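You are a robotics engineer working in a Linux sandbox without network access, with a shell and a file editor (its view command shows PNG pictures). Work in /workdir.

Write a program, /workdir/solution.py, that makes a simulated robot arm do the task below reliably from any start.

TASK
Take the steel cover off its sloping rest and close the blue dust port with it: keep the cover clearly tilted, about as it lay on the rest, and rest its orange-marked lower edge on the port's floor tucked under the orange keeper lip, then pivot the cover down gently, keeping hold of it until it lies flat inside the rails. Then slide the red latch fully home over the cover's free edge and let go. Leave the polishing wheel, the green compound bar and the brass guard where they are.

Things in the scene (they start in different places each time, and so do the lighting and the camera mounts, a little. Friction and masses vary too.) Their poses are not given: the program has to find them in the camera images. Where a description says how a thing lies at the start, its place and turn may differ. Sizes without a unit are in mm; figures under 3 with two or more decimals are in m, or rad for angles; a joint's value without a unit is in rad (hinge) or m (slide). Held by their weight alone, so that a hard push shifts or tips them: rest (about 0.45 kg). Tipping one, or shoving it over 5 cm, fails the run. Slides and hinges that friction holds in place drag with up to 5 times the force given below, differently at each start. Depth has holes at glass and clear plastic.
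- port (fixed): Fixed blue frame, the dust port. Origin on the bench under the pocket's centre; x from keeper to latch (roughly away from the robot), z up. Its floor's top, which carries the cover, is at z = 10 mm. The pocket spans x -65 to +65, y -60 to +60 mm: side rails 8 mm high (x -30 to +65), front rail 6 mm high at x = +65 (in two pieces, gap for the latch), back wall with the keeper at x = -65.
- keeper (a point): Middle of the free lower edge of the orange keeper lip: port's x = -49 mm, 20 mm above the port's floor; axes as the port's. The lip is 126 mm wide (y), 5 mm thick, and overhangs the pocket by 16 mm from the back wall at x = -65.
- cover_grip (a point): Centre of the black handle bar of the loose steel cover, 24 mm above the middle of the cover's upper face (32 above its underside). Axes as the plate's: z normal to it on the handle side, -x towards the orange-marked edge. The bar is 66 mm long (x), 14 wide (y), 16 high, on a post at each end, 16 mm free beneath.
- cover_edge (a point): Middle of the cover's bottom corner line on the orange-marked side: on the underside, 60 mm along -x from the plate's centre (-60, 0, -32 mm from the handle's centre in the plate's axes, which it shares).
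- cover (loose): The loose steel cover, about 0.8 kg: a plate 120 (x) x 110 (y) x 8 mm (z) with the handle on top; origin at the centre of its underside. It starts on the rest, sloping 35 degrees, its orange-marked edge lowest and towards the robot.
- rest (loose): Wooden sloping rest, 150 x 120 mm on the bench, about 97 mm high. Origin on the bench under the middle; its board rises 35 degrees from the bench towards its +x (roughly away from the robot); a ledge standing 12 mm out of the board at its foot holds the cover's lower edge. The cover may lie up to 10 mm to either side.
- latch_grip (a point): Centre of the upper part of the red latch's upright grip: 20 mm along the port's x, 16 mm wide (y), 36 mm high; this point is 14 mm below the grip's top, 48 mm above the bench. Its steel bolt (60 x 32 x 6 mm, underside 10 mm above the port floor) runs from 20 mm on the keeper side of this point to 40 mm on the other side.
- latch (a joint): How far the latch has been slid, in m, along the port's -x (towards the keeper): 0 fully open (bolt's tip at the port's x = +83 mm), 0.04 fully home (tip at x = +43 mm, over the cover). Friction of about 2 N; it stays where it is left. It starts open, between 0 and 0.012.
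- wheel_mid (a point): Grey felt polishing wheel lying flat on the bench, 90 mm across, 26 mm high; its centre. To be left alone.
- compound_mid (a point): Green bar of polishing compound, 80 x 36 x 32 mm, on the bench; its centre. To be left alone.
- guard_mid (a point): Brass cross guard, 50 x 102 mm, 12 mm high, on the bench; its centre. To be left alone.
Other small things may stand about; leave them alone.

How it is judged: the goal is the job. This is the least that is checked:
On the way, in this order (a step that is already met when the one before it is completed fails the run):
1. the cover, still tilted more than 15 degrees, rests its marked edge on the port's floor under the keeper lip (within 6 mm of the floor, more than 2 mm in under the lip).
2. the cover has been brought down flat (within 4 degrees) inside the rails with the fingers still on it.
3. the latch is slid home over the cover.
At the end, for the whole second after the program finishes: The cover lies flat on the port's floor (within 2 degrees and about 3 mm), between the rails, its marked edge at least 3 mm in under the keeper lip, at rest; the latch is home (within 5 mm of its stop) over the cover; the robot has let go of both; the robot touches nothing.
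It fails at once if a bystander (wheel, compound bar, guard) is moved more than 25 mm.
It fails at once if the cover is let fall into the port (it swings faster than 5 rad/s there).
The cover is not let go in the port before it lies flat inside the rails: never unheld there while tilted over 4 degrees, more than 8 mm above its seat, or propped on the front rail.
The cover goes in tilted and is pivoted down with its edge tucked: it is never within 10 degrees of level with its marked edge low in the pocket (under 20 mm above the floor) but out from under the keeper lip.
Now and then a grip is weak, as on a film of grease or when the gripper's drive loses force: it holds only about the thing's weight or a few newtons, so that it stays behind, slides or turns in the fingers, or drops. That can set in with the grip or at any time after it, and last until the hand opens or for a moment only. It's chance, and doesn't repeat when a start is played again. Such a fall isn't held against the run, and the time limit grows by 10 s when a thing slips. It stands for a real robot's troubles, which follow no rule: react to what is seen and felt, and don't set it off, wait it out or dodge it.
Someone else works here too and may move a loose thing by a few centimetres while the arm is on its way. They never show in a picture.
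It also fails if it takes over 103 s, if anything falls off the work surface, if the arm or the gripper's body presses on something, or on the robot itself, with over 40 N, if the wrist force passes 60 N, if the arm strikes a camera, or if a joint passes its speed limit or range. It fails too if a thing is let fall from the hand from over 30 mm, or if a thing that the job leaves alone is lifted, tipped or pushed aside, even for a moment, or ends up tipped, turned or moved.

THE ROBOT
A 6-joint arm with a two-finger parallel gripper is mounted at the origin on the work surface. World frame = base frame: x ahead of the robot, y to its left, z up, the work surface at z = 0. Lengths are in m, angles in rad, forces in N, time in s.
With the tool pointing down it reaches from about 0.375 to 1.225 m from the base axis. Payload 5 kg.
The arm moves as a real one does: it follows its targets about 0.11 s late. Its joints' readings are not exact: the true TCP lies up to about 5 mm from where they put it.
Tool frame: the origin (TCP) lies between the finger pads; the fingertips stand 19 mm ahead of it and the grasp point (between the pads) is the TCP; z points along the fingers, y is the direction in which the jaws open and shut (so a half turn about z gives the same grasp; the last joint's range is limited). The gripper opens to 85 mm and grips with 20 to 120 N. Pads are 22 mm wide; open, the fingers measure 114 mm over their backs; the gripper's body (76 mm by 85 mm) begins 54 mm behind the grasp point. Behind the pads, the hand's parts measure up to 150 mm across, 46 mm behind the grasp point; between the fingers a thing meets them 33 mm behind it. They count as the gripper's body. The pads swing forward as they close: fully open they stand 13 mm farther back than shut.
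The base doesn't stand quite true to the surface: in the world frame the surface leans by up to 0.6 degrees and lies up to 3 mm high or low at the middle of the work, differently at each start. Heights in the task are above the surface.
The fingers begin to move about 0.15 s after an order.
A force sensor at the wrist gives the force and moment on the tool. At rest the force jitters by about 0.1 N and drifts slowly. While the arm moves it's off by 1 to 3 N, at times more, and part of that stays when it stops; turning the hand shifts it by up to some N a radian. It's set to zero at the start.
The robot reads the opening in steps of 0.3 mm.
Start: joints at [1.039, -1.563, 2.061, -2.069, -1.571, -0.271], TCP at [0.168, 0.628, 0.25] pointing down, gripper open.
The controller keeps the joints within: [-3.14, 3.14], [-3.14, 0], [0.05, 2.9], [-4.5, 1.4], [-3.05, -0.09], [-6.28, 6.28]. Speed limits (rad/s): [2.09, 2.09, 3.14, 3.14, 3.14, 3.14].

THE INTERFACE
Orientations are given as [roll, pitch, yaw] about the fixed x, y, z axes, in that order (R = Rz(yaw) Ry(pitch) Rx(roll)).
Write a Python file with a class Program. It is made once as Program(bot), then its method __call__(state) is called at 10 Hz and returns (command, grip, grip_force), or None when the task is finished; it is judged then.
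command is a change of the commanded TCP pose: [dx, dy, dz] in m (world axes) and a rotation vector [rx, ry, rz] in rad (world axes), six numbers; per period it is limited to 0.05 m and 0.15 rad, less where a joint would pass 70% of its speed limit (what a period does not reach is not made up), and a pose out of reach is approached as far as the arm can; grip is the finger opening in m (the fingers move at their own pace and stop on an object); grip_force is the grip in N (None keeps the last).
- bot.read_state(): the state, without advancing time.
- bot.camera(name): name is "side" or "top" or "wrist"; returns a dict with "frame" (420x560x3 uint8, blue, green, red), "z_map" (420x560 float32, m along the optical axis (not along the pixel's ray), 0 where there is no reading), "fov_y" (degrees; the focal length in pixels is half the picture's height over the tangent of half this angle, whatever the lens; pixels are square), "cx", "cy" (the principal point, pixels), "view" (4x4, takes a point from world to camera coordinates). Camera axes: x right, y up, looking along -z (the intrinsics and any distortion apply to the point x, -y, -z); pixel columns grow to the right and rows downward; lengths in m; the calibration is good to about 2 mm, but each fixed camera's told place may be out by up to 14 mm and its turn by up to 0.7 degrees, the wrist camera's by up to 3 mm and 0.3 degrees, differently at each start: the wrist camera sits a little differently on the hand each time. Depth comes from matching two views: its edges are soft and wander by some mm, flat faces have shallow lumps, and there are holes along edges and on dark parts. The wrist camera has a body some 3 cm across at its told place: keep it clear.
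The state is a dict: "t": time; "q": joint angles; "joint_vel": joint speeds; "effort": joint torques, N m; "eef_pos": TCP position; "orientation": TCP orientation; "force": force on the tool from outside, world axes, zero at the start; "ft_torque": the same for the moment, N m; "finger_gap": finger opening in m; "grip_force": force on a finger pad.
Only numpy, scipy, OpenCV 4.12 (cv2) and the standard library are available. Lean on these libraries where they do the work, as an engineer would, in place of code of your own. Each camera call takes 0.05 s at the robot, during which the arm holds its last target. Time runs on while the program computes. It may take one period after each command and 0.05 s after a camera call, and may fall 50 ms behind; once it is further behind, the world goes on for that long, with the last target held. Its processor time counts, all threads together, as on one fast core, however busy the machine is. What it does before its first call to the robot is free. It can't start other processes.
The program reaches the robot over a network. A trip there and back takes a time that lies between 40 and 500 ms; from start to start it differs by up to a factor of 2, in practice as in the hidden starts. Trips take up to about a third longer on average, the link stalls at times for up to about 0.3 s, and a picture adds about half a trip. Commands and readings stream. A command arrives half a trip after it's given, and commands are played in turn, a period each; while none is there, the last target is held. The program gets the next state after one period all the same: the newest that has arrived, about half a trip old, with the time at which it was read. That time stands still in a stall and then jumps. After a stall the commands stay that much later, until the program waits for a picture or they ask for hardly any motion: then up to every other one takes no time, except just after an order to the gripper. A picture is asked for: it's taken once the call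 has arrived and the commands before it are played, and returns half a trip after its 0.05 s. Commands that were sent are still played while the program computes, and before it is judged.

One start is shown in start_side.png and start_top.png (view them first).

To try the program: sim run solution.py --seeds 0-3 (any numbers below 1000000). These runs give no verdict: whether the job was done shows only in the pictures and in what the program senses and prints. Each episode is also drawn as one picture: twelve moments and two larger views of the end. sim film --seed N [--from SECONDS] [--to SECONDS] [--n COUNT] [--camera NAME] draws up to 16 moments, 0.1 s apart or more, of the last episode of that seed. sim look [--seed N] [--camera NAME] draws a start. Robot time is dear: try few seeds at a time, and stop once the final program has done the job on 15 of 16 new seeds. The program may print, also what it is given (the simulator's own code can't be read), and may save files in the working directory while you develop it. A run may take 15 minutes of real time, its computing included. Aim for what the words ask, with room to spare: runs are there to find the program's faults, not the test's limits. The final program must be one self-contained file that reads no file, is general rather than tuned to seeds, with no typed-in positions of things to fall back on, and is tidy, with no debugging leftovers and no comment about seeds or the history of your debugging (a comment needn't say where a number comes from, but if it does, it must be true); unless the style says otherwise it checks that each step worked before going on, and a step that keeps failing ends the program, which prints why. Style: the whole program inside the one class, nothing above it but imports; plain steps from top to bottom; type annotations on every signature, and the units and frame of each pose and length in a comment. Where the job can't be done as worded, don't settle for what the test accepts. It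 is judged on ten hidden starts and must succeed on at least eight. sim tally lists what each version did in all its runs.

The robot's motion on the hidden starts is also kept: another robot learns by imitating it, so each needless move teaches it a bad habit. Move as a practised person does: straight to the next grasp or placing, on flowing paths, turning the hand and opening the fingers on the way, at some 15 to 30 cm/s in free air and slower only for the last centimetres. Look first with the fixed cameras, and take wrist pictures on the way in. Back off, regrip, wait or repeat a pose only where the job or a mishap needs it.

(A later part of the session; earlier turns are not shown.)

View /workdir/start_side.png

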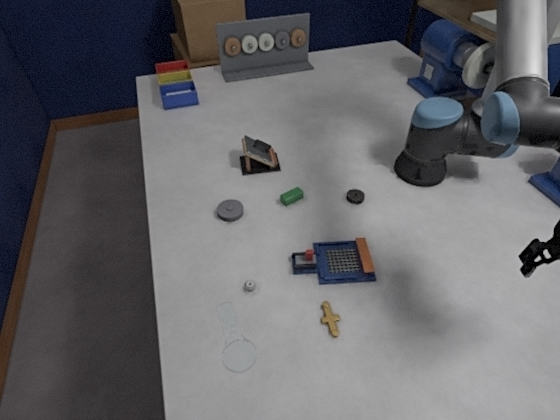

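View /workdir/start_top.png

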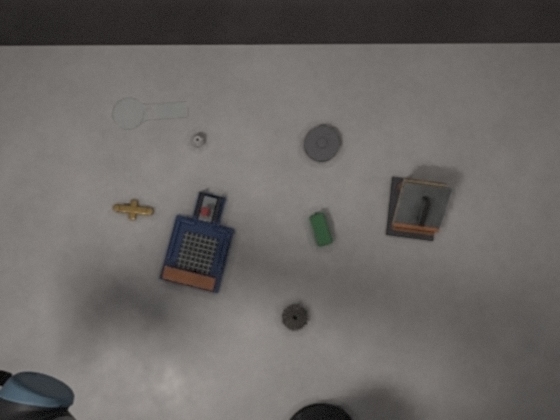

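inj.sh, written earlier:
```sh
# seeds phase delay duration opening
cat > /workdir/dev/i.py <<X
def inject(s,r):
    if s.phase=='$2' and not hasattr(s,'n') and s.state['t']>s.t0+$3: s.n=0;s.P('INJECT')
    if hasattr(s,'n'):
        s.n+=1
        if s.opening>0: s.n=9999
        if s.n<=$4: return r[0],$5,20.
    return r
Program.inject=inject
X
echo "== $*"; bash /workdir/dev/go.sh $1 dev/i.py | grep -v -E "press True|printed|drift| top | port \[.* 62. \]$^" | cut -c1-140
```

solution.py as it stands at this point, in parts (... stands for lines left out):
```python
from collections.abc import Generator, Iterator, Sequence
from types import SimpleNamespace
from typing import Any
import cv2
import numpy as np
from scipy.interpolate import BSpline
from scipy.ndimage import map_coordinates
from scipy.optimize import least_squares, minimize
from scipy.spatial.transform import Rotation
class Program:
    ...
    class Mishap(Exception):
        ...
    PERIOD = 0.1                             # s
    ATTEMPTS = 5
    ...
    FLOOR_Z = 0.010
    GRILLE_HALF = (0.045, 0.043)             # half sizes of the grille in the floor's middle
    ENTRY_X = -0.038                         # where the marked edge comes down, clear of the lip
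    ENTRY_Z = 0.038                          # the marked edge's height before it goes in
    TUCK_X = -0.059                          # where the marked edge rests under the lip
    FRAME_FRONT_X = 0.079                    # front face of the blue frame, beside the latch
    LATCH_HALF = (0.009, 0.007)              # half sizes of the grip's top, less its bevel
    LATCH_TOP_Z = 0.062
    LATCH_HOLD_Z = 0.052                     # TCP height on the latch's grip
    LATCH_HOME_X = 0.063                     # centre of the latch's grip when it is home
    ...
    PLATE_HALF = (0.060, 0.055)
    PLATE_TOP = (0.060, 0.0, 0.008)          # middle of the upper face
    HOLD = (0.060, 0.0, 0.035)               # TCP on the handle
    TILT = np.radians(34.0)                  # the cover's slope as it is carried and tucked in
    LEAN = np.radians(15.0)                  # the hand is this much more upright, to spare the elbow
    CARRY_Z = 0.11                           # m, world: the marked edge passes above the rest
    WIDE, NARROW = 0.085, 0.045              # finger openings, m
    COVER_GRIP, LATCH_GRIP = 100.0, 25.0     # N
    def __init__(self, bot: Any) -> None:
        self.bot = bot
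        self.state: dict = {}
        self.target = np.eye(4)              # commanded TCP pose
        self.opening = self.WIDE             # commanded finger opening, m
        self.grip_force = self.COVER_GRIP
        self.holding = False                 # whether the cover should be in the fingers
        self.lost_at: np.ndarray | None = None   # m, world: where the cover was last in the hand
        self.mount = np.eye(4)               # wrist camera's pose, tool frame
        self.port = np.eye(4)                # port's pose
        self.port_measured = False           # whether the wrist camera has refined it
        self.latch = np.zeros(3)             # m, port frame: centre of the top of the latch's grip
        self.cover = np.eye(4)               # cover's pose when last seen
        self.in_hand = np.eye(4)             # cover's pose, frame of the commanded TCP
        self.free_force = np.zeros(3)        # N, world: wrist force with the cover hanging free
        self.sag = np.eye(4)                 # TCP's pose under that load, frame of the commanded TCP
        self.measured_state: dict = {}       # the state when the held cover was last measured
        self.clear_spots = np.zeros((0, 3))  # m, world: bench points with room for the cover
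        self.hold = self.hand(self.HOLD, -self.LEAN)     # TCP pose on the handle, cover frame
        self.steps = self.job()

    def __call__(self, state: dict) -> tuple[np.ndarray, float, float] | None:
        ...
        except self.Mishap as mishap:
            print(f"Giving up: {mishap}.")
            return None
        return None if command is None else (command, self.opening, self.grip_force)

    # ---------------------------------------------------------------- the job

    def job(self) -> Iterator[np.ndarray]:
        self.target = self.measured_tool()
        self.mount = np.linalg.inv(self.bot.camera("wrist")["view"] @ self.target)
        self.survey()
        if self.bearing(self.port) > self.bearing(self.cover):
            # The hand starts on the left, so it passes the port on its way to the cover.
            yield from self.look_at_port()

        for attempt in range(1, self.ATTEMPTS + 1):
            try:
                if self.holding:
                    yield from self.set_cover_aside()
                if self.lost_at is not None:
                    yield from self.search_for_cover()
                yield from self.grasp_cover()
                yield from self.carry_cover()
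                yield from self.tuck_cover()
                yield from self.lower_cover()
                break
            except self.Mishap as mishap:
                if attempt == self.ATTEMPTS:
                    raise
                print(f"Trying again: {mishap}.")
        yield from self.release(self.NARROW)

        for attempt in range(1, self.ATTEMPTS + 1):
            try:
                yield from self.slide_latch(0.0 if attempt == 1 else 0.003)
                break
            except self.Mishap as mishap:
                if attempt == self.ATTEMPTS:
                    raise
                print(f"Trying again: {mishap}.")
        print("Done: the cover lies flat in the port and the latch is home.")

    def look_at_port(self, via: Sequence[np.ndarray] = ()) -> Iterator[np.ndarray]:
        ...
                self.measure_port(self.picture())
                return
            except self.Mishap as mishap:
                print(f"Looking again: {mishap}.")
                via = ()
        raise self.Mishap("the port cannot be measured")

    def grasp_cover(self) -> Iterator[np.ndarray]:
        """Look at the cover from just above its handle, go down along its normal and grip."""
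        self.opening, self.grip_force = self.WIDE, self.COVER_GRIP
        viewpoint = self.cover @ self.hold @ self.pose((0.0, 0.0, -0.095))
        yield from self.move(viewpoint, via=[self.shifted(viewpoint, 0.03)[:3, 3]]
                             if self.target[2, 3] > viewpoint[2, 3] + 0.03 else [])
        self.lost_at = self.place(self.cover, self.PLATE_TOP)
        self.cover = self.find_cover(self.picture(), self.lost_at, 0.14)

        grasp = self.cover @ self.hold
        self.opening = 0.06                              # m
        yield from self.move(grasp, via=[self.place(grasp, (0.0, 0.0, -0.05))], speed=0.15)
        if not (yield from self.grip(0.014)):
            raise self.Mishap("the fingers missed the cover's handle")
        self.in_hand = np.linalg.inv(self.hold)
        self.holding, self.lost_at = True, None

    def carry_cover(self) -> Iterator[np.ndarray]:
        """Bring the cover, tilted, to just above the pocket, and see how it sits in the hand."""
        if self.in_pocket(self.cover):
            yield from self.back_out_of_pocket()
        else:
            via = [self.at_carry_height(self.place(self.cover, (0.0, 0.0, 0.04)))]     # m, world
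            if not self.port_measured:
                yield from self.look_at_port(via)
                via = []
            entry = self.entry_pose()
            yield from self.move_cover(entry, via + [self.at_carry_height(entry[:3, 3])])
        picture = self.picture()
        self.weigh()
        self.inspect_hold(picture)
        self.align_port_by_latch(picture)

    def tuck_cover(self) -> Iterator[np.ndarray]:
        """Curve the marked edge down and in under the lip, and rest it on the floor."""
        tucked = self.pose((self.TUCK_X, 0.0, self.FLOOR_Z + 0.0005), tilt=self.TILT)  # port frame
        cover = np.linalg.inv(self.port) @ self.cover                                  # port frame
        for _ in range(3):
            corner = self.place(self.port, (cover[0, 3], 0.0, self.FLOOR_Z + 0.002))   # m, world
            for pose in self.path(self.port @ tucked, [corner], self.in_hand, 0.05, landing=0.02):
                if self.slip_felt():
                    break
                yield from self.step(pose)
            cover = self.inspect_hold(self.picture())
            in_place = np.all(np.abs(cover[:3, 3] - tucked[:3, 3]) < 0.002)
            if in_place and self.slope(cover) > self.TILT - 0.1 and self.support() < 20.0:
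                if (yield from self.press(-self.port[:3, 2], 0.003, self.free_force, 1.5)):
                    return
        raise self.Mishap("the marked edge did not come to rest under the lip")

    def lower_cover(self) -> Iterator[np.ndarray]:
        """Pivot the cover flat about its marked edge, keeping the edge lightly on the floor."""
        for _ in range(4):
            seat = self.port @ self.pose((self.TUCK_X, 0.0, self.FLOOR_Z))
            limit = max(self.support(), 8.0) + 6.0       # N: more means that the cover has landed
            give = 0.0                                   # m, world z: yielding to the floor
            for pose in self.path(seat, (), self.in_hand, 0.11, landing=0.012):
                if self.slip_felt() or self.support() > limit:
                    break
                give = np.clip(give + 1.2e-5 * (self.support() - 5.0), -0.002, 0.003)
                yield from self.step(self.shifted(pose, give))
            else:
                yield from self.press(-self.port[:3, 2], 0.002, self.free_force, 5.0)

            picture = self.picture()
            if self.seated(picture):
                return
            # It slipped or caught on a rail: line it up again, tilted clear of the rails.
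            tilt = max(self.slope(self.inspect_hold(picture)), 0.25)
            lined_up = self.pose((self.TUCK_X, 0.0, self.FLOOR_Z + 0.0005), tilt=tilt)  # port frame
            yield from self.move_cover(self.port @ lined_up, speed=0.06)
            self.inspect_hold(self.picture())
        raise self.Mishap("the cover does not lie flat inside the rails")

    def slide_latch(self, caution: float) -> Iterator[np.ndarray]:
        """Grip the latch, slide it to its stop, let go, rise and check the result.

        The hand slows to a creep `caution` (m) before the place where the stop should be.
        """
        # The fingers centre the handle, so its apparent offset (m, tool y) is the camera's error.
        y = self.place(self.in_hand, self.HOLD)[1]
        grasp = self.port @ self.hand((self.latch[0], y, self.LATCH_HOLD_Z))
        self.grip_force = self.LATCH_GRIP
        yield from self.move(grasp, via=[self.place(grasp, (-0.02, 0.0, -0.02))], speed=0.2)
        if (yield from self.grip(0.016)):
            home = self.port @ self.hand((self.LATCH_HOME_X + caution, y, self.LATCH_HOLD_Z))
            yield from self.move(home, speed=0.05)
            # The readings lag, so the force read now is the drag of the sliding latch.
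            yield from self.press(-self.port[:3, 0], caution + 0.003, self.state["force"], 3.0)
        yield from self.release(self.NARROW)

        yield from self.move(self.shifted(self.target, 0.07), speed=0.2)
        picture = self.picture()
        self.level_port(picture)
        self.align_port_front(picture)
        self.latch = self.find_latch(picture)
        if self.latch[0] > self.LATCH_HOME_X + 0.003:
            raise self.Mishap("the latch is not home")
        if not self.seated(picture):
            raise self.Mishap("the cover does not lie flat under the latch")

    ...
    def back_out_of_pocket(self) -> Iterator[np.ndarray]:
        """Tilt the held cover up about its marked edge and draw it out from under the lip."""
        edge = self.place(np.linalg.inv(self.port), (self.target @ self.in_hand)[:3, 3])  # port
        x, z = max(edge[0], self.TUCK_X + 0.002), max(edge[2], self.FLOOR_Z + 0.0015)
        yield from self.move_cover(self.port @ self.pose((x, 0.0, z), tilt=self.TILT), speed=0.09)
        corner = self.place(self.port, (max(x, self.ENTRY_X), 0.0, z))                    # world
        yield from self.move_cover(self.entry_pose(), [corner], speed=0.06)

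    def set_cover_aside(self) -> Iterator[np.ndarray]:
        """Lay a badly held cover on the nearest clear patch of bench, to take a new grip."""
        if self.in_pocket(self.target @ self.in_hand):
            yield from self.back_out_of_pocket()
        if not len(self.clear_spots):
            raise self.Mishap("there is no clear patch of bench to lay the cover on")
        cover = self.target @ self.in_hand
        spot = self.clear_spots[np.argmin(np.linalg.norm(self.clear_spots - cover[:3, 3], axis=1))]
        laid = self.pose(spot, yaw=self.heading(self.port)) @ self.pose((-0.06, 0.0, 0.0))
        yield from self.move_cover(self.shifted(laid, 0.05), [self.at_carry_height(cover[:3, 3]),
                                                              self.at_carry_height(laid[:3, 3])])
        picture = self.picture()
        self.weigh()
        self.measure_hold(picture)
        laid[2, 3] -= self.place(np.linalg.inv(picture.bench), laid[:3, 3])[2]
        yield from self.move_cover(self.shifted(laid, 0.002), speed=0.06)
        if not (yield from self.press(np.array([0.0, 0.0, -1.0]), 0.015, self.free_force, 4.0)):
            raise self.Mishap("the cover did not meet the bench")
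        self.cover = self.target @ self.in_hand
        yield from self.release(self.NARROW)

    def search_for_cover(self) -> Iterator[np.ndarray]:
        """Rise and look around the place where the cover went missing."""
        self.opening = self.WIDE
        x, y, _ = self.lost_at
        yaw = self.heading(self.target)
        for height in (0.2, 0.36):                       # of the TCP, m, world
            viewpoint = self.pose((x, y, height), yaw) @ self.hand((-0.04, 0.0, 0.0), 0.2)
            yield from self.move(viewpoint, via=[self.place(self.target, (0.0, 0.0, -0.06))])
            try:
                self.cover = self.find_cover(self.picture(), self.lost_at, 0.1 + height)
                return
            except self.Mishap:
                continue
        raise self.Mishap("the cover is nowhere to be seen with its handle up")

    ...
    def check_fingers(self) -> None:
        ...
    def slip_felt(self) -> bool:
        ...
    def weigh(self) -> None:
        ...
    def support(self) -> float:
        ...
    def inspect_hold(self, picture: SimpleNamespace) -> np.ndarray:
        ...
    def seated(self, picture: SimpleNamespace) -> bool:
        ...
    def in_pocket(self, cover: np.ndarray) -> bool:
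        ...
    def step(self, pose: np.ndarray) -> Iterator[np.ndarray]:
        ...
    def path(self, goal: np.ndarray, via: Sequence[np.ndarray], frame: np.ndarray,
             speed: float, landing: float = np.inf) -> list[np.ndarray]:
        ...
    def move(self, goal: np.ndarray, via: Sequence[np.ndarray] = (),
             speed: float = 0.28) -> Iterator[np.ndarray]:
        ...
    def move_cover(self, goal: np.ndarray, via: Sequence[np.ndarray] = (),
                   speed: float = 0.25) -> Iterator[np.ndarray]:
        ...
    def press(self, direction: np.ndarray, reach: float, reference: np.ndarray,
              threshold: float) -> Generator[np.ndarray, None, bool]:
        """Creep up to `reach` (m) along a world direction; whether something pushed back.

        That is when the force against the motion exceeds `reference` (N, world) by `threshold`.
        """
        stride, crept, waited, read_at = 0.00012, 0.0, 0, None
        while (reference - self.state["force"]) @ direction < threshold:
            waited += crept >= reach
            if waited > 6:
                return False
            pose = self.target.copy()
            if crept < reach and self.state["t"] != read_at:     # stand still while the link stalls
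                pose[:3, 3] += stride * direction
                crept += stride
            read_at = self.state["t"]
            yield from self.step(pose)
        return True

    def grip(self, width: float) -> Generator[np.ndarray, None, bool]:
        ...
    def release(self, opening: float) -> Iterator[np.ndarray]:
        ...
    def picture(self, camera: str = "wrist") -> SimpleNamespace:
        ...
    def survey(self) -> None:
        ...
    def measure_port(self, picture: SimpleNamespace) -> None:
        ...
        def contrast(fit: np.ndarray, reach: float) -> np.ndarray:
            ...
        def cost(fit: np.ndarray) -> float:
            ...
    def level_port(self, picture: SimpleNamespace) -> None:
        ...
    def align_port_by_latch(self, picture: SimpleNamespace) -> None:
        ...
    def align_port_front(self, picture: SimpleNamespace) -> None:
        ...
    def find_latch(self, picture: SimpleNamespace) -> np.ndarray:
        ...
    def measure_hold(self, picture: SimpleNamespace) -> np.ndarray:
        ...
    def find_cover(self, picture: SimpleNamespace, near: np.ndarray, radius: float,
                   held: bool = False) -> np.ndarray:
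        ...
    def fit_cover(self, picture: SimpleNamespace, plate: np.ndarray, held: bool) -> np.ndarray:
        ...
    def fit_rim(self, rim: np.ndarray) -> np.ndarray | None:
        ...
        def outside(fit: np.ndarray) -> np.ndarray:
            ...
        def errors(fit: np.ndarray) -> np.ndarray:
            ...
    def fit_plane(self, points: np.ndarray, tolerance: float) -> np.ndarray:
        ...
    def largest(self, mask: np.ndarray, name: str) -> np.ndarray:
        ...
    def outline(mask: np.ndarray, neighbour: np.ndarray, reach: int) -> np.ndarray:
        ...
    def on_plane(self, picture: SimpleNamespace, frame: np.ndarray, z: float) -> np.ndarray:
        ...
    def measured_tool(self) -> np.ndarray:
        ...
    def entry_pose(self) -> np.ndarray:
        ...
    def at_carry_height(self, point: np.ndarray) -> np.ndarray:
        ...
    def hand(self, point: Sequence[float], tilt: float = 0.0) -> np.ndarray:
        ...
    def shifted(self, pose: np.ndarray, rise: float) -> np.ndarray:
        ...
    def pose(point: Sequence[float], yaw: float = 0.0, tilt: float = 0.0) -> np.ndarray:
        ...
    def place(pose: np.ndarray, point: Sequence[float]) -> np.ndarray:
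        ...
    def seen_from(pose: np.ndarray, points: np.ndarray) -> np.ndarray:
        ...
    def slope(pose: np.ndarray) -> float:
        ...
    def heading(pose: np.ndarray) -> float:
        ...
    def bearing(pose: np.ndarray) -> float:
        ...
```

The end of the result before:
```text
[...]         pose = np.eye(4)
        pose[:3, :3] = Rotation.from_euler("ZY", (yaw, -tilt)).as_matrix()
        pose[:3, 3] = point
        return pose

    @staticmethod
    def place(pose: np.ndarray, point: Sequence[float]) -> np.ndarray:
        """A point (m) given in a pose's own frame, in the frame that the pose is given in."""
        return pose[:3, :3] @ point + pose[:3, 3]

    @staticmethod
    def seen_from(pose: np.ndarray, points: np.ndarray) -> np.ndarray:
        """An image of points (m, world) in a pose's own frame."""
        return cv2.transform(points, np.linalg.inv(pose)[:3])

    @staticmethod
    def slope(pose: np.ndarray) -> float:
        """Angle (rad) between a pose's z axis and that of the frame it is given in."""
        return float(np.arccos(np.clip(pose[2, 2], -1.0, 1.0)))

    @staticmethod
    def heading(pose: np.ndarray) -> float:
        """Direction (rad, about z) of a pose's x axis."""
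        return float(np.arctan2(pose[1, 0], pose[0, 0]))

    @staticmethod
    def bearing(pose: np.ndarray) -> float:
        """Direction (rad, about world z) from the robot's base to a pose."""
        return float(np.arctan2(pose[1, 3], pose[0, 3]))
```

```bash
cd /workdir; python3 - <<'E'
exec(open('dev/ed.py').read())
R('''    def job(self) -> Iterator[np.ndarray]:
''','''    def job(self) -> Iterator[np.ndarray]:
        """The steps in order; each yields one command a period and raises Mishap if it fails."""
''')
between("    def grasp_cover","        self.lost_at = self.place",'''    def grasp_cover(self) -> Iterator[np.ndarray]:
        """Look at the cover from just above its handle, go down onto the handle and grip."""
        self.opening, self.grip_force = self.WIDE, self.COVER_GRIP
        viewpoint = self.cover @ self.hold @ self.pose((0.0, 0.0, -0.095))   # TCP pose, world
        above = viewpoint[:3, 3] + (0.0, 0.0, 0.03)                          # m, world
        yield from self.move(viewpoint, via=[above] if self.target[2, 3] > above[2] else [])
''')
R("        grasp = self.cover @ self.hold\n","        grasp = self.cover @ self.hold                   # TCP pose, world\n")
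R('''        edge = self.place(np.linalg.inv(self.port), (self.target @ self.in_hand)[:3, 3])  # port
''','''        edge = (np.linalg.inv(self.port) @ self.target @ self.in_hand)[:3, 3]          # m, port frame
''')
R("z))                    # world","z))                 # m, world")
R("        cover = self.target @ self.in_hand\n        spot","        # The cover's pose now, the patch (m) and the cover's pose on it, all in the world frame.\n        cover = self.target @ self.in_hand\n        spot")
R("        grasp = self.port @ self.hand((self.latch[0], y, self.LATCH_HOLD_Z))\n","        grasp = self.port @ self.hand((self.latch[0], y, self.LATCH_HOLD_Z))     # TCP pose, world\n")
R("seat = self.port @ self.pose((self.TUCK_X, 0.0, self.FLOOR_Z))\n","seat = self.port @ self.pose((self.TUCK_X, 0.0, self.FLOOR_Z))       # cover's pose, world\n")
R("            entry = self.entry_pose()\n","            entry = self.entry_pose()                    # cover's pose, world\n")
R("        x, y, _ = self.lost_at\n","        x, y, _ = self.lost_at                           # m, world\n")
R("0.00012, 0.0, 0, None","0.00012, 0.0, 0, None      # m a period, m, periods, s")
R("# m, world: where the cover was last in the hand","# m, world: where to search for a missing cover")
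save()
E
sed -n 280,490p solution.py; bash dev/inj.sh 15-15 slide_latch 1.5 99 0.02
```

```text
                return
            except self.Mishap:
                continue
        raise self.Mishap("the cover is nowhere to be seen with its handle up")

    # ---------------------------------------------------------------- checks

    def check_fingers(self) -> None:
        """Notice if the fingers have shut on nothing where the handle should be."""
        if self.holding and self.state["finger_gap"] < 0.006:
            self.holding, self.lost_at = False, self.state["eef_pos"].copy()
            raise self.Mishap("the cover has slipped out of the fingers")

    def slip_felt(self) -> bool:
        """Whether the fingers' gap or force has jumped since the held cover was last measured."""
        return bool(abs(self.state["finger_gap"] - self.measured_state["finger_gap"]) > 0.0005
                    or abs(self.state["grip_force"] - self.measured_state["grip_force"]) > 6.0)

    def weigh(self) -> None:
        """Note the wrist force and the arm's sag while the cover hangs free and still."""
        self.free_force = self.state["force"].copy()
        self.sag = np.linalg.inv(self.target) @ self.measured_tool()

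    def support(self) -> float:
        """The force (N, world z) with which something holds the cover up."""
        return float(self.state["force"][2] - self.free_force[2])

    def inspect_hold(self, picture: SimpleNamespace) -> np.ndarray:
        """Measure the held cover and check that it has not slipped far; its pose, port frame."""
        self.level_port(picture)
        slip = self.hold @ self.measure_hold(picture)    # nominal cover frame
        shift = np.abs(self.place(slip, self.HOLD) - self.HOLD)
        if self.slope(slip) > 0.25 or shift[0] > 0.018 or shift[2] > 0.01:
            raise self.Mishap("the cover has slipped in the fingers")
        return np.linalg.inv(self.port) @ self.cover

    def seated(self, picture: SimpleNamespace) -> bool:
        """Whether the cover lies flat on the floor, which it can only do inside the rails."""
        self.level_port(picture)
        local = self.seen_from(self.port, picture.points)
        face = self.fit_plane(local[picture.valid & (np.abs(local[..., :2]).max(axis=2) < 0.052)], 0.0015)
        return bool(self.slope(face) < np.radians(1.5)
                    and abs(face[2, 3] - self.FLOOR_Z - self.PLATE_TOP[2]) < 0.002)

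    def in_pocket(self, cover: np.ndarray) -> bool:
        """Whether the marked edge of a cover at this pose is down in the pocket, near the lip."""
        local = np.linalg.inv(self.port) @ cover
        x, y, z = local[:3, 3]
        return bool(-0.07 < x < -0.03 and abs(y) < 0.03 and z < 0.03 and local[0, 0] > 0.6)

    # ---------------------------------------------------------------- motion

    def step(self, pose: np.ndarray) -> Iterator[np.ndarray]:
        """Command one period's motion to a TCP pose, and notice if the cover has gone."""
        turn = Rotation.from_matrix(pose[:3, :3] @ self.target[:3, :3].T).as_rotvec()
        command = np.concatenate([pose[:3, 3] - self.target[:3, 3], turn])
        self.target = pose
        yield command
        self.check_fingers()

    def path(self, goal: np.ndarray, via: Sequence[np.ndarray], frame: np.ndarray,
             speed: float, landing: float = np.inf) -> list[np.ndarray]:
        """TCP poses, one a period, that take `frame` (a pose in the tool frame) to `goal`.

        The path rounds the corners at `via` (m, world). It runs at `speed` and, for a contact,
        eases off to `landing` (both m/s); a radian of turning counts as 0.3 m of travel.
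        """
        start = self.target @ frame
        corners = np.array([start[:3, 3], *via, goal[:3, 3]])
        degree = min(2, len(corners) - 1)
        knots = np.pad(np.linspace(0.0, 1.0, len(corners) - degree + 1), degree, mode="edge")
        points = BSpline(knots, corners, degree)(np.linspace(0.0, 1.0, 200))
        travel = np.r_[0.0, np.cumsum(np.linalg.norm(np.diff(points, axis=0), axis=1) + 1e-9)]
        turn = Rotation.from_matrix(goal[:3, :3] @ start[:3, :3].T).as_rotvec()
        length = np.hypot(travel[-1], 0.3 * np.linalg.norm(turn))

        share = np.linspace(0.0, 1.0, 400)
        gone = length * (share[1:] + share[:-1]) / 2
        left = length - gone
        pace = np.minimum(np.sqrt(2 * np.minimum(0.6 * gone, 0.35 * left)),     # ramps in m/s^2
                          np.minimum(speed, landing + 0.8 * left))
        times = np.r_[0.0, np.cumsum(length * np.diff(share) / pace)]
        ticks = np.linspace(0.0, times[-1], int(np.ceil(times[-1] / self.PERIOD)) + 1)[1:]

        poses = []
        for done in np.interp(ticks, times, share):
            pose = np.eye(4)
            pose[:3, :3] = Rotation.from_rotvec(done * turn).as_matrix() @ start[:3, :3]
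            pose[:3, 3] = [np.interp(done * travel[-1], travel, axis) for axis in points.T]
            poses.append(pose @ np.linalg.inv(frame))
        return poses

    def move(self, goal: np.ndarray, via: Sequence[np.ndarray] = (),
             speed: float = 0.28) -> Iterator[np.ndarray]:
        """Take the TCP to a pose, by way of points in m, world; speed in m/s."""
        for pose in self.path(goal, via, np.eye(4), speed):
            yield from self.step(pose)

    def move_cover(self, goal: np.ndarray, via: Sequence[np.ndarray] = (),
                   speed: float = 0.25) -> Iterator[np.ndarray]:
        """Take the held cover to a pose, its marked edge by way of points in m, world."""
        for pose in self.path(goal, via, self.in_hand, speed):
            yield from self.step(pose)

    def press(self, direction: np.ndarray, reach: float, reference: np.ndarray,
              threshold: float) -> Generator[np.ndarray, None, bool]:
        """Creep up to `reach` (m) along a world direction; whether something pushed back.

        That is when the force against the motion exceeds `reference` (N, world) by `threshold`.
        """
        stride, crept, waited, read_at = 0.00012, 0.0, 0, None      # m a period, m, periods, s
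        while (reference - self.state["force"]) @ direction < threshold:
            waited += crept >= reach
            if waited > 6:
                return False
            pose = self.target.copy()
            if crept < reach and self.state["t"] != read_at:     # stand still while the link stalls
                pose[:3, 3] += stride * direction
                crept += stride
            read_at = self.state["t"]
            yield from self.step(pose)
        return True

    def grip(self, width: float) -> Generator[np.ndarray, None, bool]:
        """Shut the fingers; whether they stopped on something about `width` (m) wide."""
        self.opening = 0.0
        for _ in range(25):
            before = self.state
            yield from self.step(self.target)
            gap = self.state["finger_gap"]
            stopped = self.state["t"] > before["t"] and abs(gap - before["finger_gap"]) < 0.001
            if gap < width + 0.003 and (stopped or self.state["grip_force"] > 0.6 * self.grip_force):
                return gap > width - 0.006
        return False

    def release(self, opening: float) -> Iterator[np.ndarray]:
        """Open the fingers to `opening` (m) and wait until they have let go."""
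        self.holding, self.opening = False, opening
        for _ in range(25):
            yield from self.step(self.target)
            if self.state["finger_gap"] > 0.02:
                return
        raise self.Mishap("the fingers do not open")

    # ---------------------------------------------------------------- vision

    def picture(self, camera: str = "wrist") -> SimpleNamespace:
        """Take a picture: per pixel its point and ray (m, world), height and colour classes."""
        shot = self.bot.camera(camera)
        self.state = self.bot.read_state()
        if np.linalg.norm(self.state["eef_pos"] - self.target[:3, 3]) > 0.01:
            self.target = self.measured_tool()           # the arm could not reach its target

        depth, eye = shot["z_map"], np.linalg.inv(shot["view"])
        focal = depth.shape[0] / 2 / np.tan(np.radians(shot["fov_y"]) / 2)
        rows, columns = np.indices(depth.shape)
        rays = np.dstack([(columns - shot["cx"]) / focal, (shot["cy"] - rows) / focal,
                          -np.ones(depth.shape)]).astype(np.float32)
        rays = cv2.transform(rays, eye[:3, :3])
        points = rays * depth[..., None] + eye[:3, 3].astype(np.float32)
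        valid, tool = depth > 0, eye @ np.linalg.inv(self.mount)
        if camera == "wrist":
            local = self.seen_from(tool, points)         # leave out the hand's own parts
            valid &= local[..., 2] > np.clip(0.035 - np.abs(local[..., 0]), -0.03, 0.021)

        low = valid & (np.abs(points[..., 2]) < (0.014 if camera == "wrist" else 0.03))
        if self.port_measured:
            local = self.seen_from(self.port, points)
            low &= (np.abs(local[..., 0] - 0.04) > 0.13) | (np.abs(local[..., 1]) > 0.085)
        bench = self.fit_plane(points[low], 0.002 if camera == "wrist" else 0.008)

        # The bench is grey, so its colour is the light's.
        light = np.median(shot["frame"][low][::20], axis=0)
        colour = (cv2.GaussianBlur(shot["frame"].astype(np.float32), (0, 0), 0.8) + 4.0) / light
        b, g, r = np.moveaxis(colour, 2, 0)
        height = self.seen_from(bench, points)[..., 2]
        return SimpleNamespace(
            eye=eye[:3, 3], tool=tool, rays=rays, points=points, valid=valid, no_depth=depth == 0,
            bench=bench, height=height, blue=(b > 1.2 * r) & (b > 1.1 * g) & (height < 0.024),
            blueness=np.clip(b - r, 0.0, 0.4), redness=r - g,
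            orange=(r - g > 0.08) & (r > 1.15 * g) & (g > 1.03 * b))

    def survey(self) -> None:
        """Find the port, the cover and the clear parts of the bench roughly, from above."""
        top = self.picture("top")
        points = self.seen_from(top.bench, top.points)   # world axes, but z from the bench
        points[..., :2] = top.points[..., :2]
        radius = np.hypot(points[..., 0], points[..., 1])
        in_reach = top.valid & (radius > 0.33) & (radius < 1.0) & (top.height < 0.16)

        count, labels, stats, _ = cv2.connectedComponentsWithStats(np.uint8(in_reach & (top.height > 0.045)))
        for label in 1 + np.argsort(-stats[1:count, cv2.CC_STAT_AREA]):
            face = self.fit_plane(points[labels == label], 0.005)
            if abs(self.slope(face) - self.TILT) < 0.15:
                break
        else:
            raise self.Mishap("the cover is not to be seen on its rest")
        local = self.seen_from(face, points)
        plate = in_reach & (top.height > 0.025) & (np.abs(local[..., 2]) < 0.006)
        centre = points[plate & (np.linalg.norm(local, axis=2) < 0.1)].mean(0)
        self.cover = (self.pose(centre, np.arctan2(-face[1, 2], -face[0, 2]), self.TILT)
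                      @ self.pose(np.negative(self.PLATE_TOP)))

        off_rest = in_reach & (np.linalg.norm(points - centre, axis=2) > 0.12)
        lip = self.largest(off_rest & top.orange & (np.abs(top.height - 0.034) < 0.014), "the keeper")
        keeper = points[lip & top.valid][:, :2]
        forward = np.linalg.eigh(np.cov(keeper.T))[1][:, 0]
        forward *= np.sign(forward @ keeper.mean(0))     # away from the robot
        self.port = self.pose((*(keeper.mean(0) + 0.064 * forward), 0.0), np.arctan2(*forward[::-1]))

        # Clear plastic shows only as holes in the depth, so holes count as things too.
== 15-15 slide_latch 1.5 99 0.02
seed 15: ran (48.41 s, 0.61 s of it while the program computed)
  peaks (forces smoothed over 0.04 s; joint_speed as a share of its limit): {'wrist_N': 34.45, 'joint_speed': 0.38}
      4.3 port [450.2 170.3   1.9][-15.1  -0.2   0.5] [96.3 -0.5 62. ]
      7.4 cover [ 565.9 -286.2   25.4][  1.2 -34.9  -0.2] in port [ 230.7 -410.3   26.4][ 16.6 -34.6  -0.7] latch [96.3 -0.5 62. ]
     12.4 carry cov [-49.3   2.   38.5][  0.  -24.9   0.1] slip [-8.5  2.3  6.1][0.  8.9 0. ] dport [ 0.  -0.  -0.2] F [0. 0. 0.]
     13.9 SLIP FELT 103.7260115146637 0.011524
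     14.3 tuck_ cov [-83.8   0.7  33.7][-0.1 -6.8 -0. ] slip [-15.4   2.4  41.5][-0.  35.7 -0.1] dport [-0.  -0.  -0.2] F [ 2.3 -1.  24.6]
    Trying again: the cover has slipped in the fingers.
     21.5 cover [287.3 356.3   1.5][-15.1   0.    0.9] in port [-205.1  137.3   -0.4][0.1 0.2 0.5] latch [96.3 -0.5 62. ]
     25.9 carry cov [-38.3   2.1  37.3][  0.1 -33.8  -0. ] slip [ 0.5  2.3 -0.3][0.  0.  0.1] dport [-0.  -0.   0.2] F [0. 0. 0.]
     27.6 tuck_ cov [-58.4   0.2  11.1][  0.  -33.9   0.1] slip [ 0.2  2.2 -0.1][0.  0.3 0.1] dport [-0.  -0.  -0.1] F [ 1.5 -0.5  8.3]
     32.2 seated True F [-3.1 -0.7 17.6] latch [96.3 -0.5 62. ]
     34.3 INJECT
     38.6  press False 3.1
    Trying again: the latch is not home.
     46.9 seated True F [ 0.2 -0.2  8.5] latch [64.1 -1.3 62. ]
    Done: the cover lies flat in the port and the latch is home.
    tag 30575 q3max 2.75 gripmin 97
seed 15 drawn, picture: /workdir/pics/film_42_15.png
1 run
```

```bash
cd /workdir; python3 - <<'E'
exec(open('dev/ed.py').read())
R('''        self.inspect_hold(picture)
        self.align_port_by_latch(picture)
''','''        self.inspect_hold(picture)
        self.align_port_by_latch(picture)
        if self.slope(self.hold @ self.in_hand) > 0.05:
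            # It has turned in the fingers: line it up again, and see that it has stopped turning.
            before = self.in_hand
            yield from self.move_cover(self.entry_pose(), speed=0.06)
            self.inspect_hold(self.picture())
            if self.slope(np.linalg.inv(before) @ self.in_hand) > 0.015:
                raise self.Mishap("the cover keeps turning in the fingers")
''')
R('''            corner = self.place(self.port, (cover[0, 3], 0.0, self.FLOOR_Z + 0.002))   # m, world
''','''            x = self.ENTRY_X if cover[2, 3] > self.FLOOR_Z + 0.008 else cover[0, 3]    # m, port frame
            corner = self.place(self.port, (x, 0.0, self.FLOOR_Z + 0.002))             # m, world
''')
save()
E
bash dev/inj.sh 16-16 carry_cover 1.2 1 0.0139; sim run solution.py --seeds 100-107
```

```text
== 16-16 carry_cover 1.2 1 0.0139
seed 16: ran (25.15 s, 0.31 s of it while the program computed)
  peaks (forces smoothed over 0.04 s; joint_speed as a share of its limit): {'wrist_N': 25.01, 'joint_speed': 0.31}
      3.8 cover [402.4 229.8  33.3][ 31.  -34.8  -0.8] in port [-173.   399.5   33.3][ 36.1 -34.8  -0.8] latch [0. 0. 0.]
      6.8 INJECT
      8.2 port [ 551.7 -178.6    9.5][-4.9 -0.3 -0.8] [100.1   0.8  62. ]
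     10.2 carry cov [-42.7   0.2  39.3][ -0.1 -30.4   0. ] slip [-3.5 -0.1  1.9][ 0.   3.6 -0.2] dport [-0.  -0.  -2.1] F [0. 0. 0.]
     11.2 carry cov [-38.   -0.1  37.9][  0. -34.   0.] slip [-3.5 -0.2  2. ][ 0.   3.6 -0.2] dport [0. 0. 0.] F [-0.  -0.   0.2]
     12.9 tuck_ cov [-58.7  -0.2  11. ][ -0. -34.  -0.] slip [-3.6 -0.1  2.1][ 0.   3.7 -0.2] dport [ 0.  -0.  -0.2] F [1.  0.  4.1]
     16.7 seated True F [-0.2  0.1  5.4] latch [100.1   0.8  62. ]
     23.6 seated True F [-0.5 -0.1  8.3] latch [63.8  0.5 62. ]
    Done: the cover lies flat in the port and the latch is home.
    tag 3128 q3max 2.67 gripmin 4
seed 16 drawn, picture: /workdir/pics/film_43_16.png
1 run
seed 100: ran (27.82 s, 0.33 s of it while the program computed)
  peaks (forces smoothed over 0.04 s; joint_speed as a share of its limit): {'wrist_N': 19.4, 'joint_speed': 0.29}
  printed:
    Done: the cover lies flat in the port and the latch is home.
seed 101: ran (26.76 s, 0.41 s of it while the program computed)
  peaks (forces smoothed over 0.04 s; joint_speed as a share of its limit): {'wrist_N': 28.71, 'joint_speed': 0.25}
  printed:
    Done: the cover lies flat in the port and the latch is home.
seed 102: ran (38.35 s, 0.48 s of it while the program computed)
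  peaks (forces smoothed over 0.04 s; joint_speed as a share of its limit): {'wrist_N': 21.66, 'joint_speed': 0.36}
  printed:
    Trying again: the cover has slipped in the fingers.
    Done: the cover lies flat in the port and the latch is home.
seed 103: ran (23.37 s, 0.37 s of it while the program computed)
  peaks (forces smoothed over 0.04 s; joint_speed as a share of its limit): {'wrist_N': 18.42, 'joint_speed': 0.36}
  printed:
    Done: the cover lies flat in the port and the latch is home.
seed 104: ran (26.01 s, 0.32 s of it while the program computed)
  peaks (forces smoothed over 0.04 s; joint_speed as a share of its limit): {'wrist_N': 27.56, 'joint_speed': 0.32}
  printed:
    Done: the cover lies flat in the port and the latch is home.
seed 105: ran (26.72 s, 0.23 s of it while the program computed)
  peaks (forces smoothed over 0.04 s; joint_speed as a share of its limit): {'wrist_N': 16.89, 'joint_speed': 0.37}
  printed:
    Done: the cover lies flat in the port and the latch is home.
seed 106: ran (24.88 s, 0.23 s of it while the program computed)
  peaks (forces smoothed over 0.04 s; joint_speed as a share of its limit): {'wrist_N': 24.28, 'joint_speed': 0.3}
  printed:
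    Done: the cover lies flat in the port and the latch is home.
seed 107: ran (26.3 s, 0.27 s of it while the program computed)
  peaks (forces smoothed over 0.04 s; joint_speed as a share of its limit): {'wrist_N': 19.95, 'joint_speed': 0.33}
  printed:
    Done: the cover lies flat in the port and the latch is home.
seed 100 drawn, picture: /workdir/pics/film_51_100.png
seed 101 drawn, picture: /workdir/pics/film_51_101.png
seed 102 drawn, picture: /workdir/pics/film_51_102.png
seed 103 drawn, picture: /workdir/pics/film_51_103.png
seed 104 drawn, picture: /workdir/pics/film_51_104.png
seed 105 drawn, picture: /workdir/pics/film_51_105.png
seed 106 drawn, picture: /workdir/pics/film_51_106.png
seed 107 drawn, picture: /workdir/pics/film_51_107.png
8 run
```

```bash
cd /workdir; sim run solution.py --seeds 108-115 | grep -v drawn; python3 - <<'E'
import cv2,glob,numpy as np
im=[]
for s in range(100,116):
    a=cv2.imread(glob.glob(f'pics/film_*_{s}.png')[0]);im.append(cv2.resize(a[675:],None,fx=.5,fy=.5,interpolation=cv2.INTER_AREA))
im+=[im[0]*0]*2
cv2.imwrite('pics/ends.png',np.vstack([np.hstack(im[i:i+3]) for i in range(0,18,3)]))
E
```

View /workdir/pics/ends.png

View /workdir/pics/film_51_102.png

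```text
seed 108: ran (27.37 s, 0.24 s of it while the program computed)
  peaks (forces smoothed over 0.04 s; joint_speed as a share of its limit): {'wrist_N': 20.47, 'joint_speed': 0.36}
  printed:
    Done: the cover lies flat in the port and the latch is home.
seed 109: ran (26.56 s, 0.24 s of it while the program computed)
  peaks (forces smoothed over 0.04 s; joint_speed as a share of its limit): {'wrist_N': 29.5, 'joint_speed': 0.33}
  printed:
    Done: the cover lies flat in the port and the latch is home.
seed 110: ran (25.32 s, 0.26 s of it while the program computed)
  peaks (forces smoothed over 0.04 s; joint_speed as a share of its limit): {'wrist_N': 31.91, 'joint_speed': 0.34}
  printed:
    Done: the cover lies flat in the port and the latch is home.
seed 111: ran (31.39 s, 0.23 s of it while the program computed)
  peaks (forces smoothed over 0.04 s; joint_speed as a share of its limit): {'wrist_N': 25.53, 'joint_speed': 0.32}
  printed:
    Trying again: the cover has slipped out of the fingers.
    Done: the cover lies flat in the port and the latch is home.
seed 112: ran (26.64 s, 0.25 s of it while the program computed)
  peaks (forces smoothed over 0.04 s; joint_speed as a share of its limit): {'wrist_N': 26.85, 'joint_speed': 0.36}
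  printed:
    Done: the cover lies flat in the port and the latch is home.
seed 113: ran (26.1 s, 0.22 s of it while the program computed)
  peaks (forces smoothed over 0.04 s; joint_speed as a share of its limit): {'wrist_N': 28.57, 'joint_speed': 0.27}
  printed:
    Done: the cover lies flat in the port and the latch is home.
seed 114: ran (27.34 s, 0.27 s of it while the program computed)
  peaks (forces smoothed over 0.04 s; joint_speed as a share of its limit): {'wrist_N': 25.98, 'joint_speed': 0.31}
  printed:
    Done: the cover lies flat in the port and the latch is home.
seed 115: ran (25.16 s, 0.18 s of it while the program computed)
  peaks (forces smoothed over 0.04 s; joint_speed as a share of its limit): {'wrist_N': 27.79, 'joint_speed': 0.36}
  printed:
    Done: the cover lies flat in the port and the latch is home.
8 run
```

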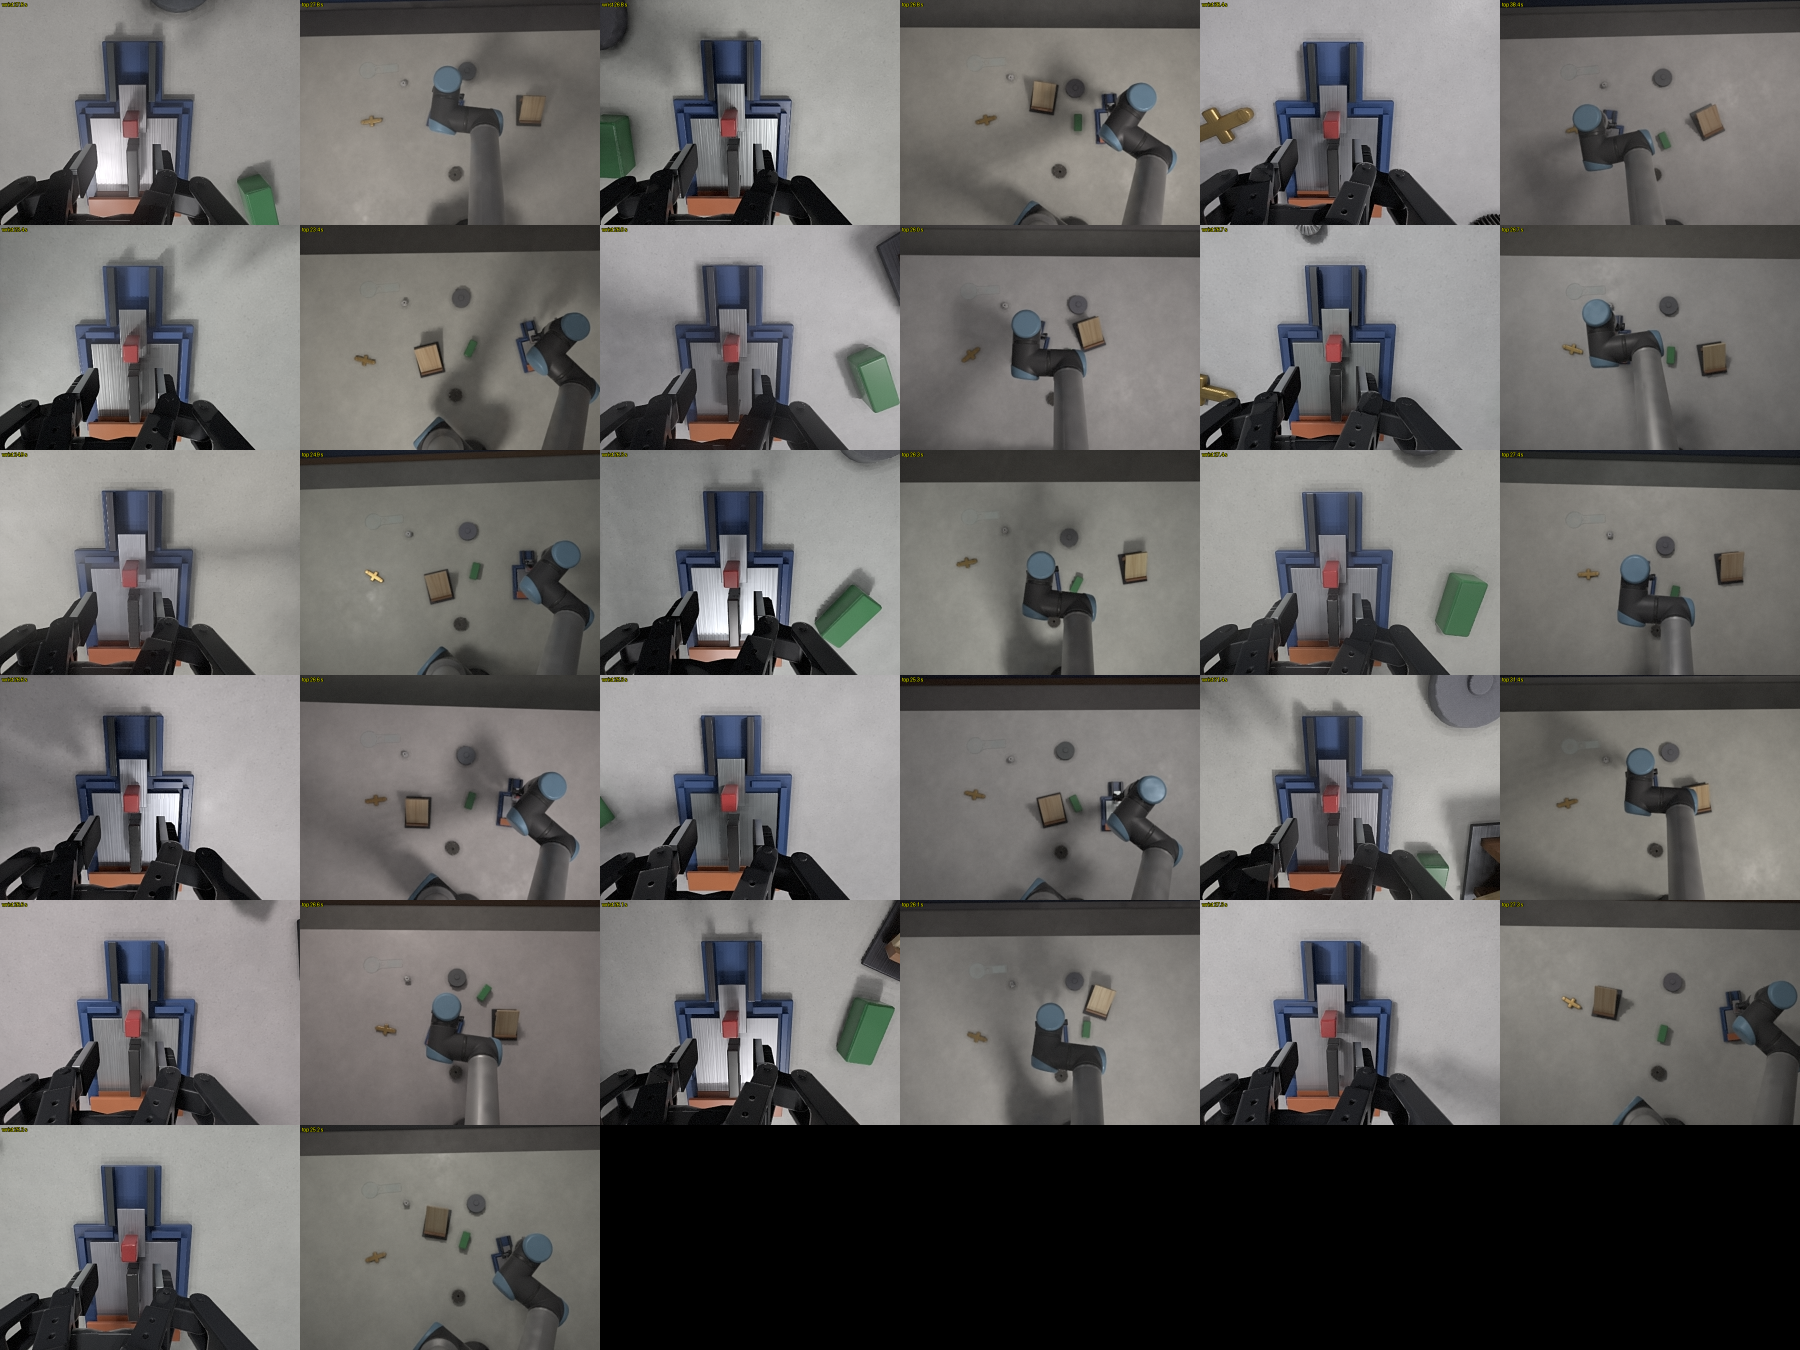

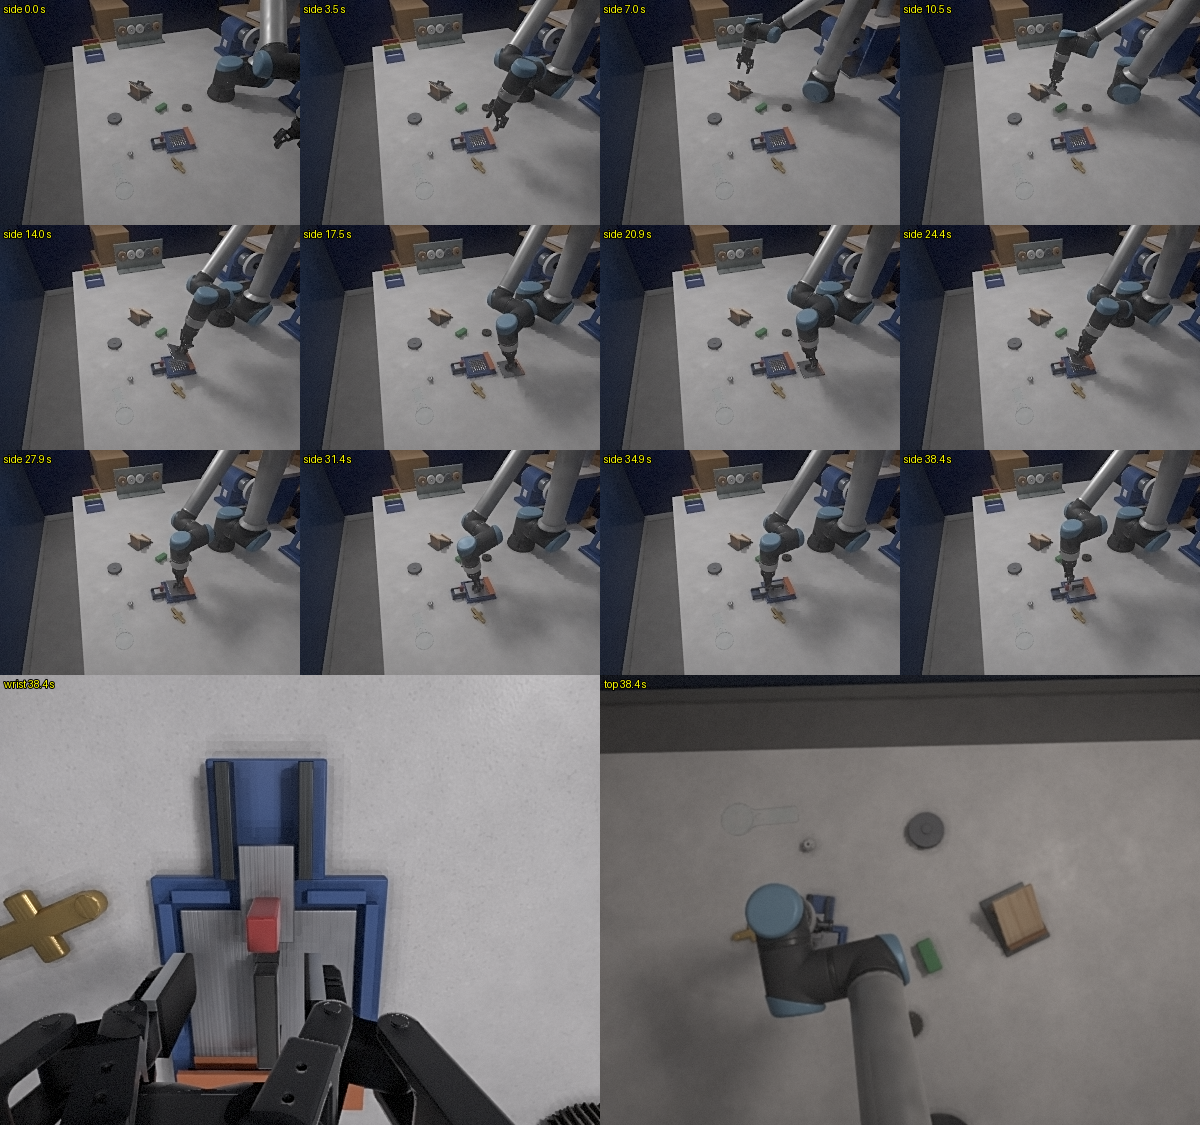

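```bash
cd /workdir; sim film --seed 111 --from 7.5 --to 18 --n 16 --camera top; cp $(ls -t pics/part_*_111.png | head -1) pics/p111.png; sim tally; grep -n -i -E "seed|debug|open\(" solution.py
```

View /workdir/pics/p111.png

```text
picture: /workdir/pics/part_2_111.png
versions 1-9: 32 runs
version 10, dev/run.py: 1 runs, on seeds 14; peak wrist force 47 N, highest fall 10 mm, largest shift of a thing to be left alone 1 mm
version 11, dev/run.py: 1 runs, on seeds 13; peak wrist force 56 N, highest fall 10 mm, largest shift of a thing to be left alone 1 mm
version 12, dev/run.py: 1 runs, on seeds 11; peak wrist force 27 N, highest fall 61 mm, largest shift of a thing to be left alone 15 mm
version 13, dev/run.py: 1 runs, on seeds 14; peak wrist force 51 N, highest fall 4 mm, largest shift of a thing to be left alone 1 mm
version 14, dev/run.py: 1 runs, on seeds 13; peak wrist force 24 N, highest fall 0 mm, largest shift of a thing to be left alone 1 mm
version 15, dev/run.py: 1 runs, on seeds 16; peak wrist force 25 N, highest fall 0 mm, largest shift of a thing to be left alone 0 mm
version 16, dev/run.py: 1 runs, on seeds 11; peak wrist force 21 N, highest fall 0 mm, largest shift of a thing to be left alone 1 mm
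version 17, dev/run.py: 1 runs, on seeds 10; peak wrist force 33 N, highest fall 0 mm, largest shift of a thing to be left alone 0 mm
version 18, dev/run.py: 1 runs, on seeds 15; peak wrist force 27 N, highest fall 0 mm, largest shift of a thing to be left alone 1 mm
version 19, dev/run.py: 1 runs, on seeds 15; peak wrist force 34 N, highest fall 0 mm, largest shift of a thing to be left alone 1 mm
version 20, dev/run.py: 1 runs, on seeds 16; peak wrist force 25 N, highest fall 0 mm, largest shift of a thing to be left alone 0 mm
version 21, solution.py as it stands: 16 runs, on seeds 100-115; peak wrist force 32 N, highest fall 0 mm, largest shift of a thing to be left alone 3 mm
```

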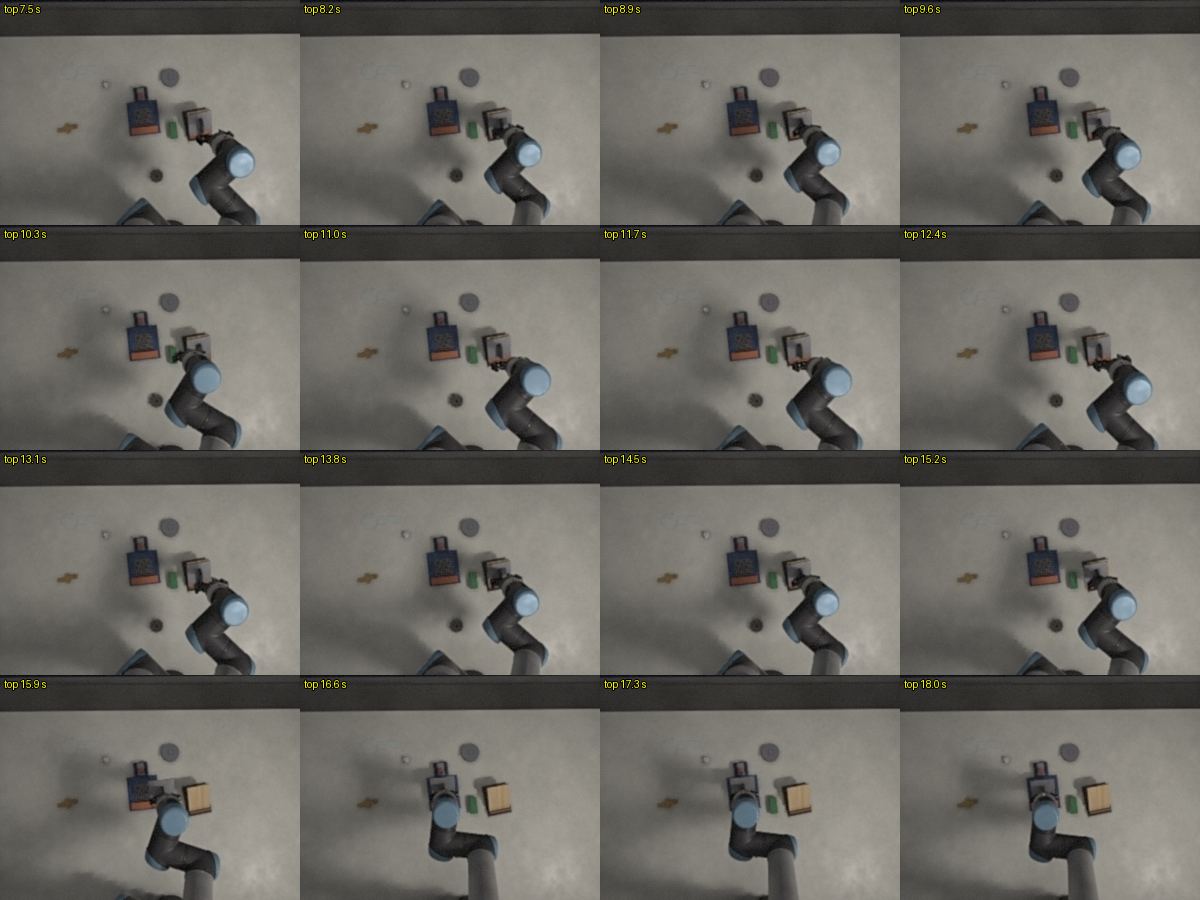

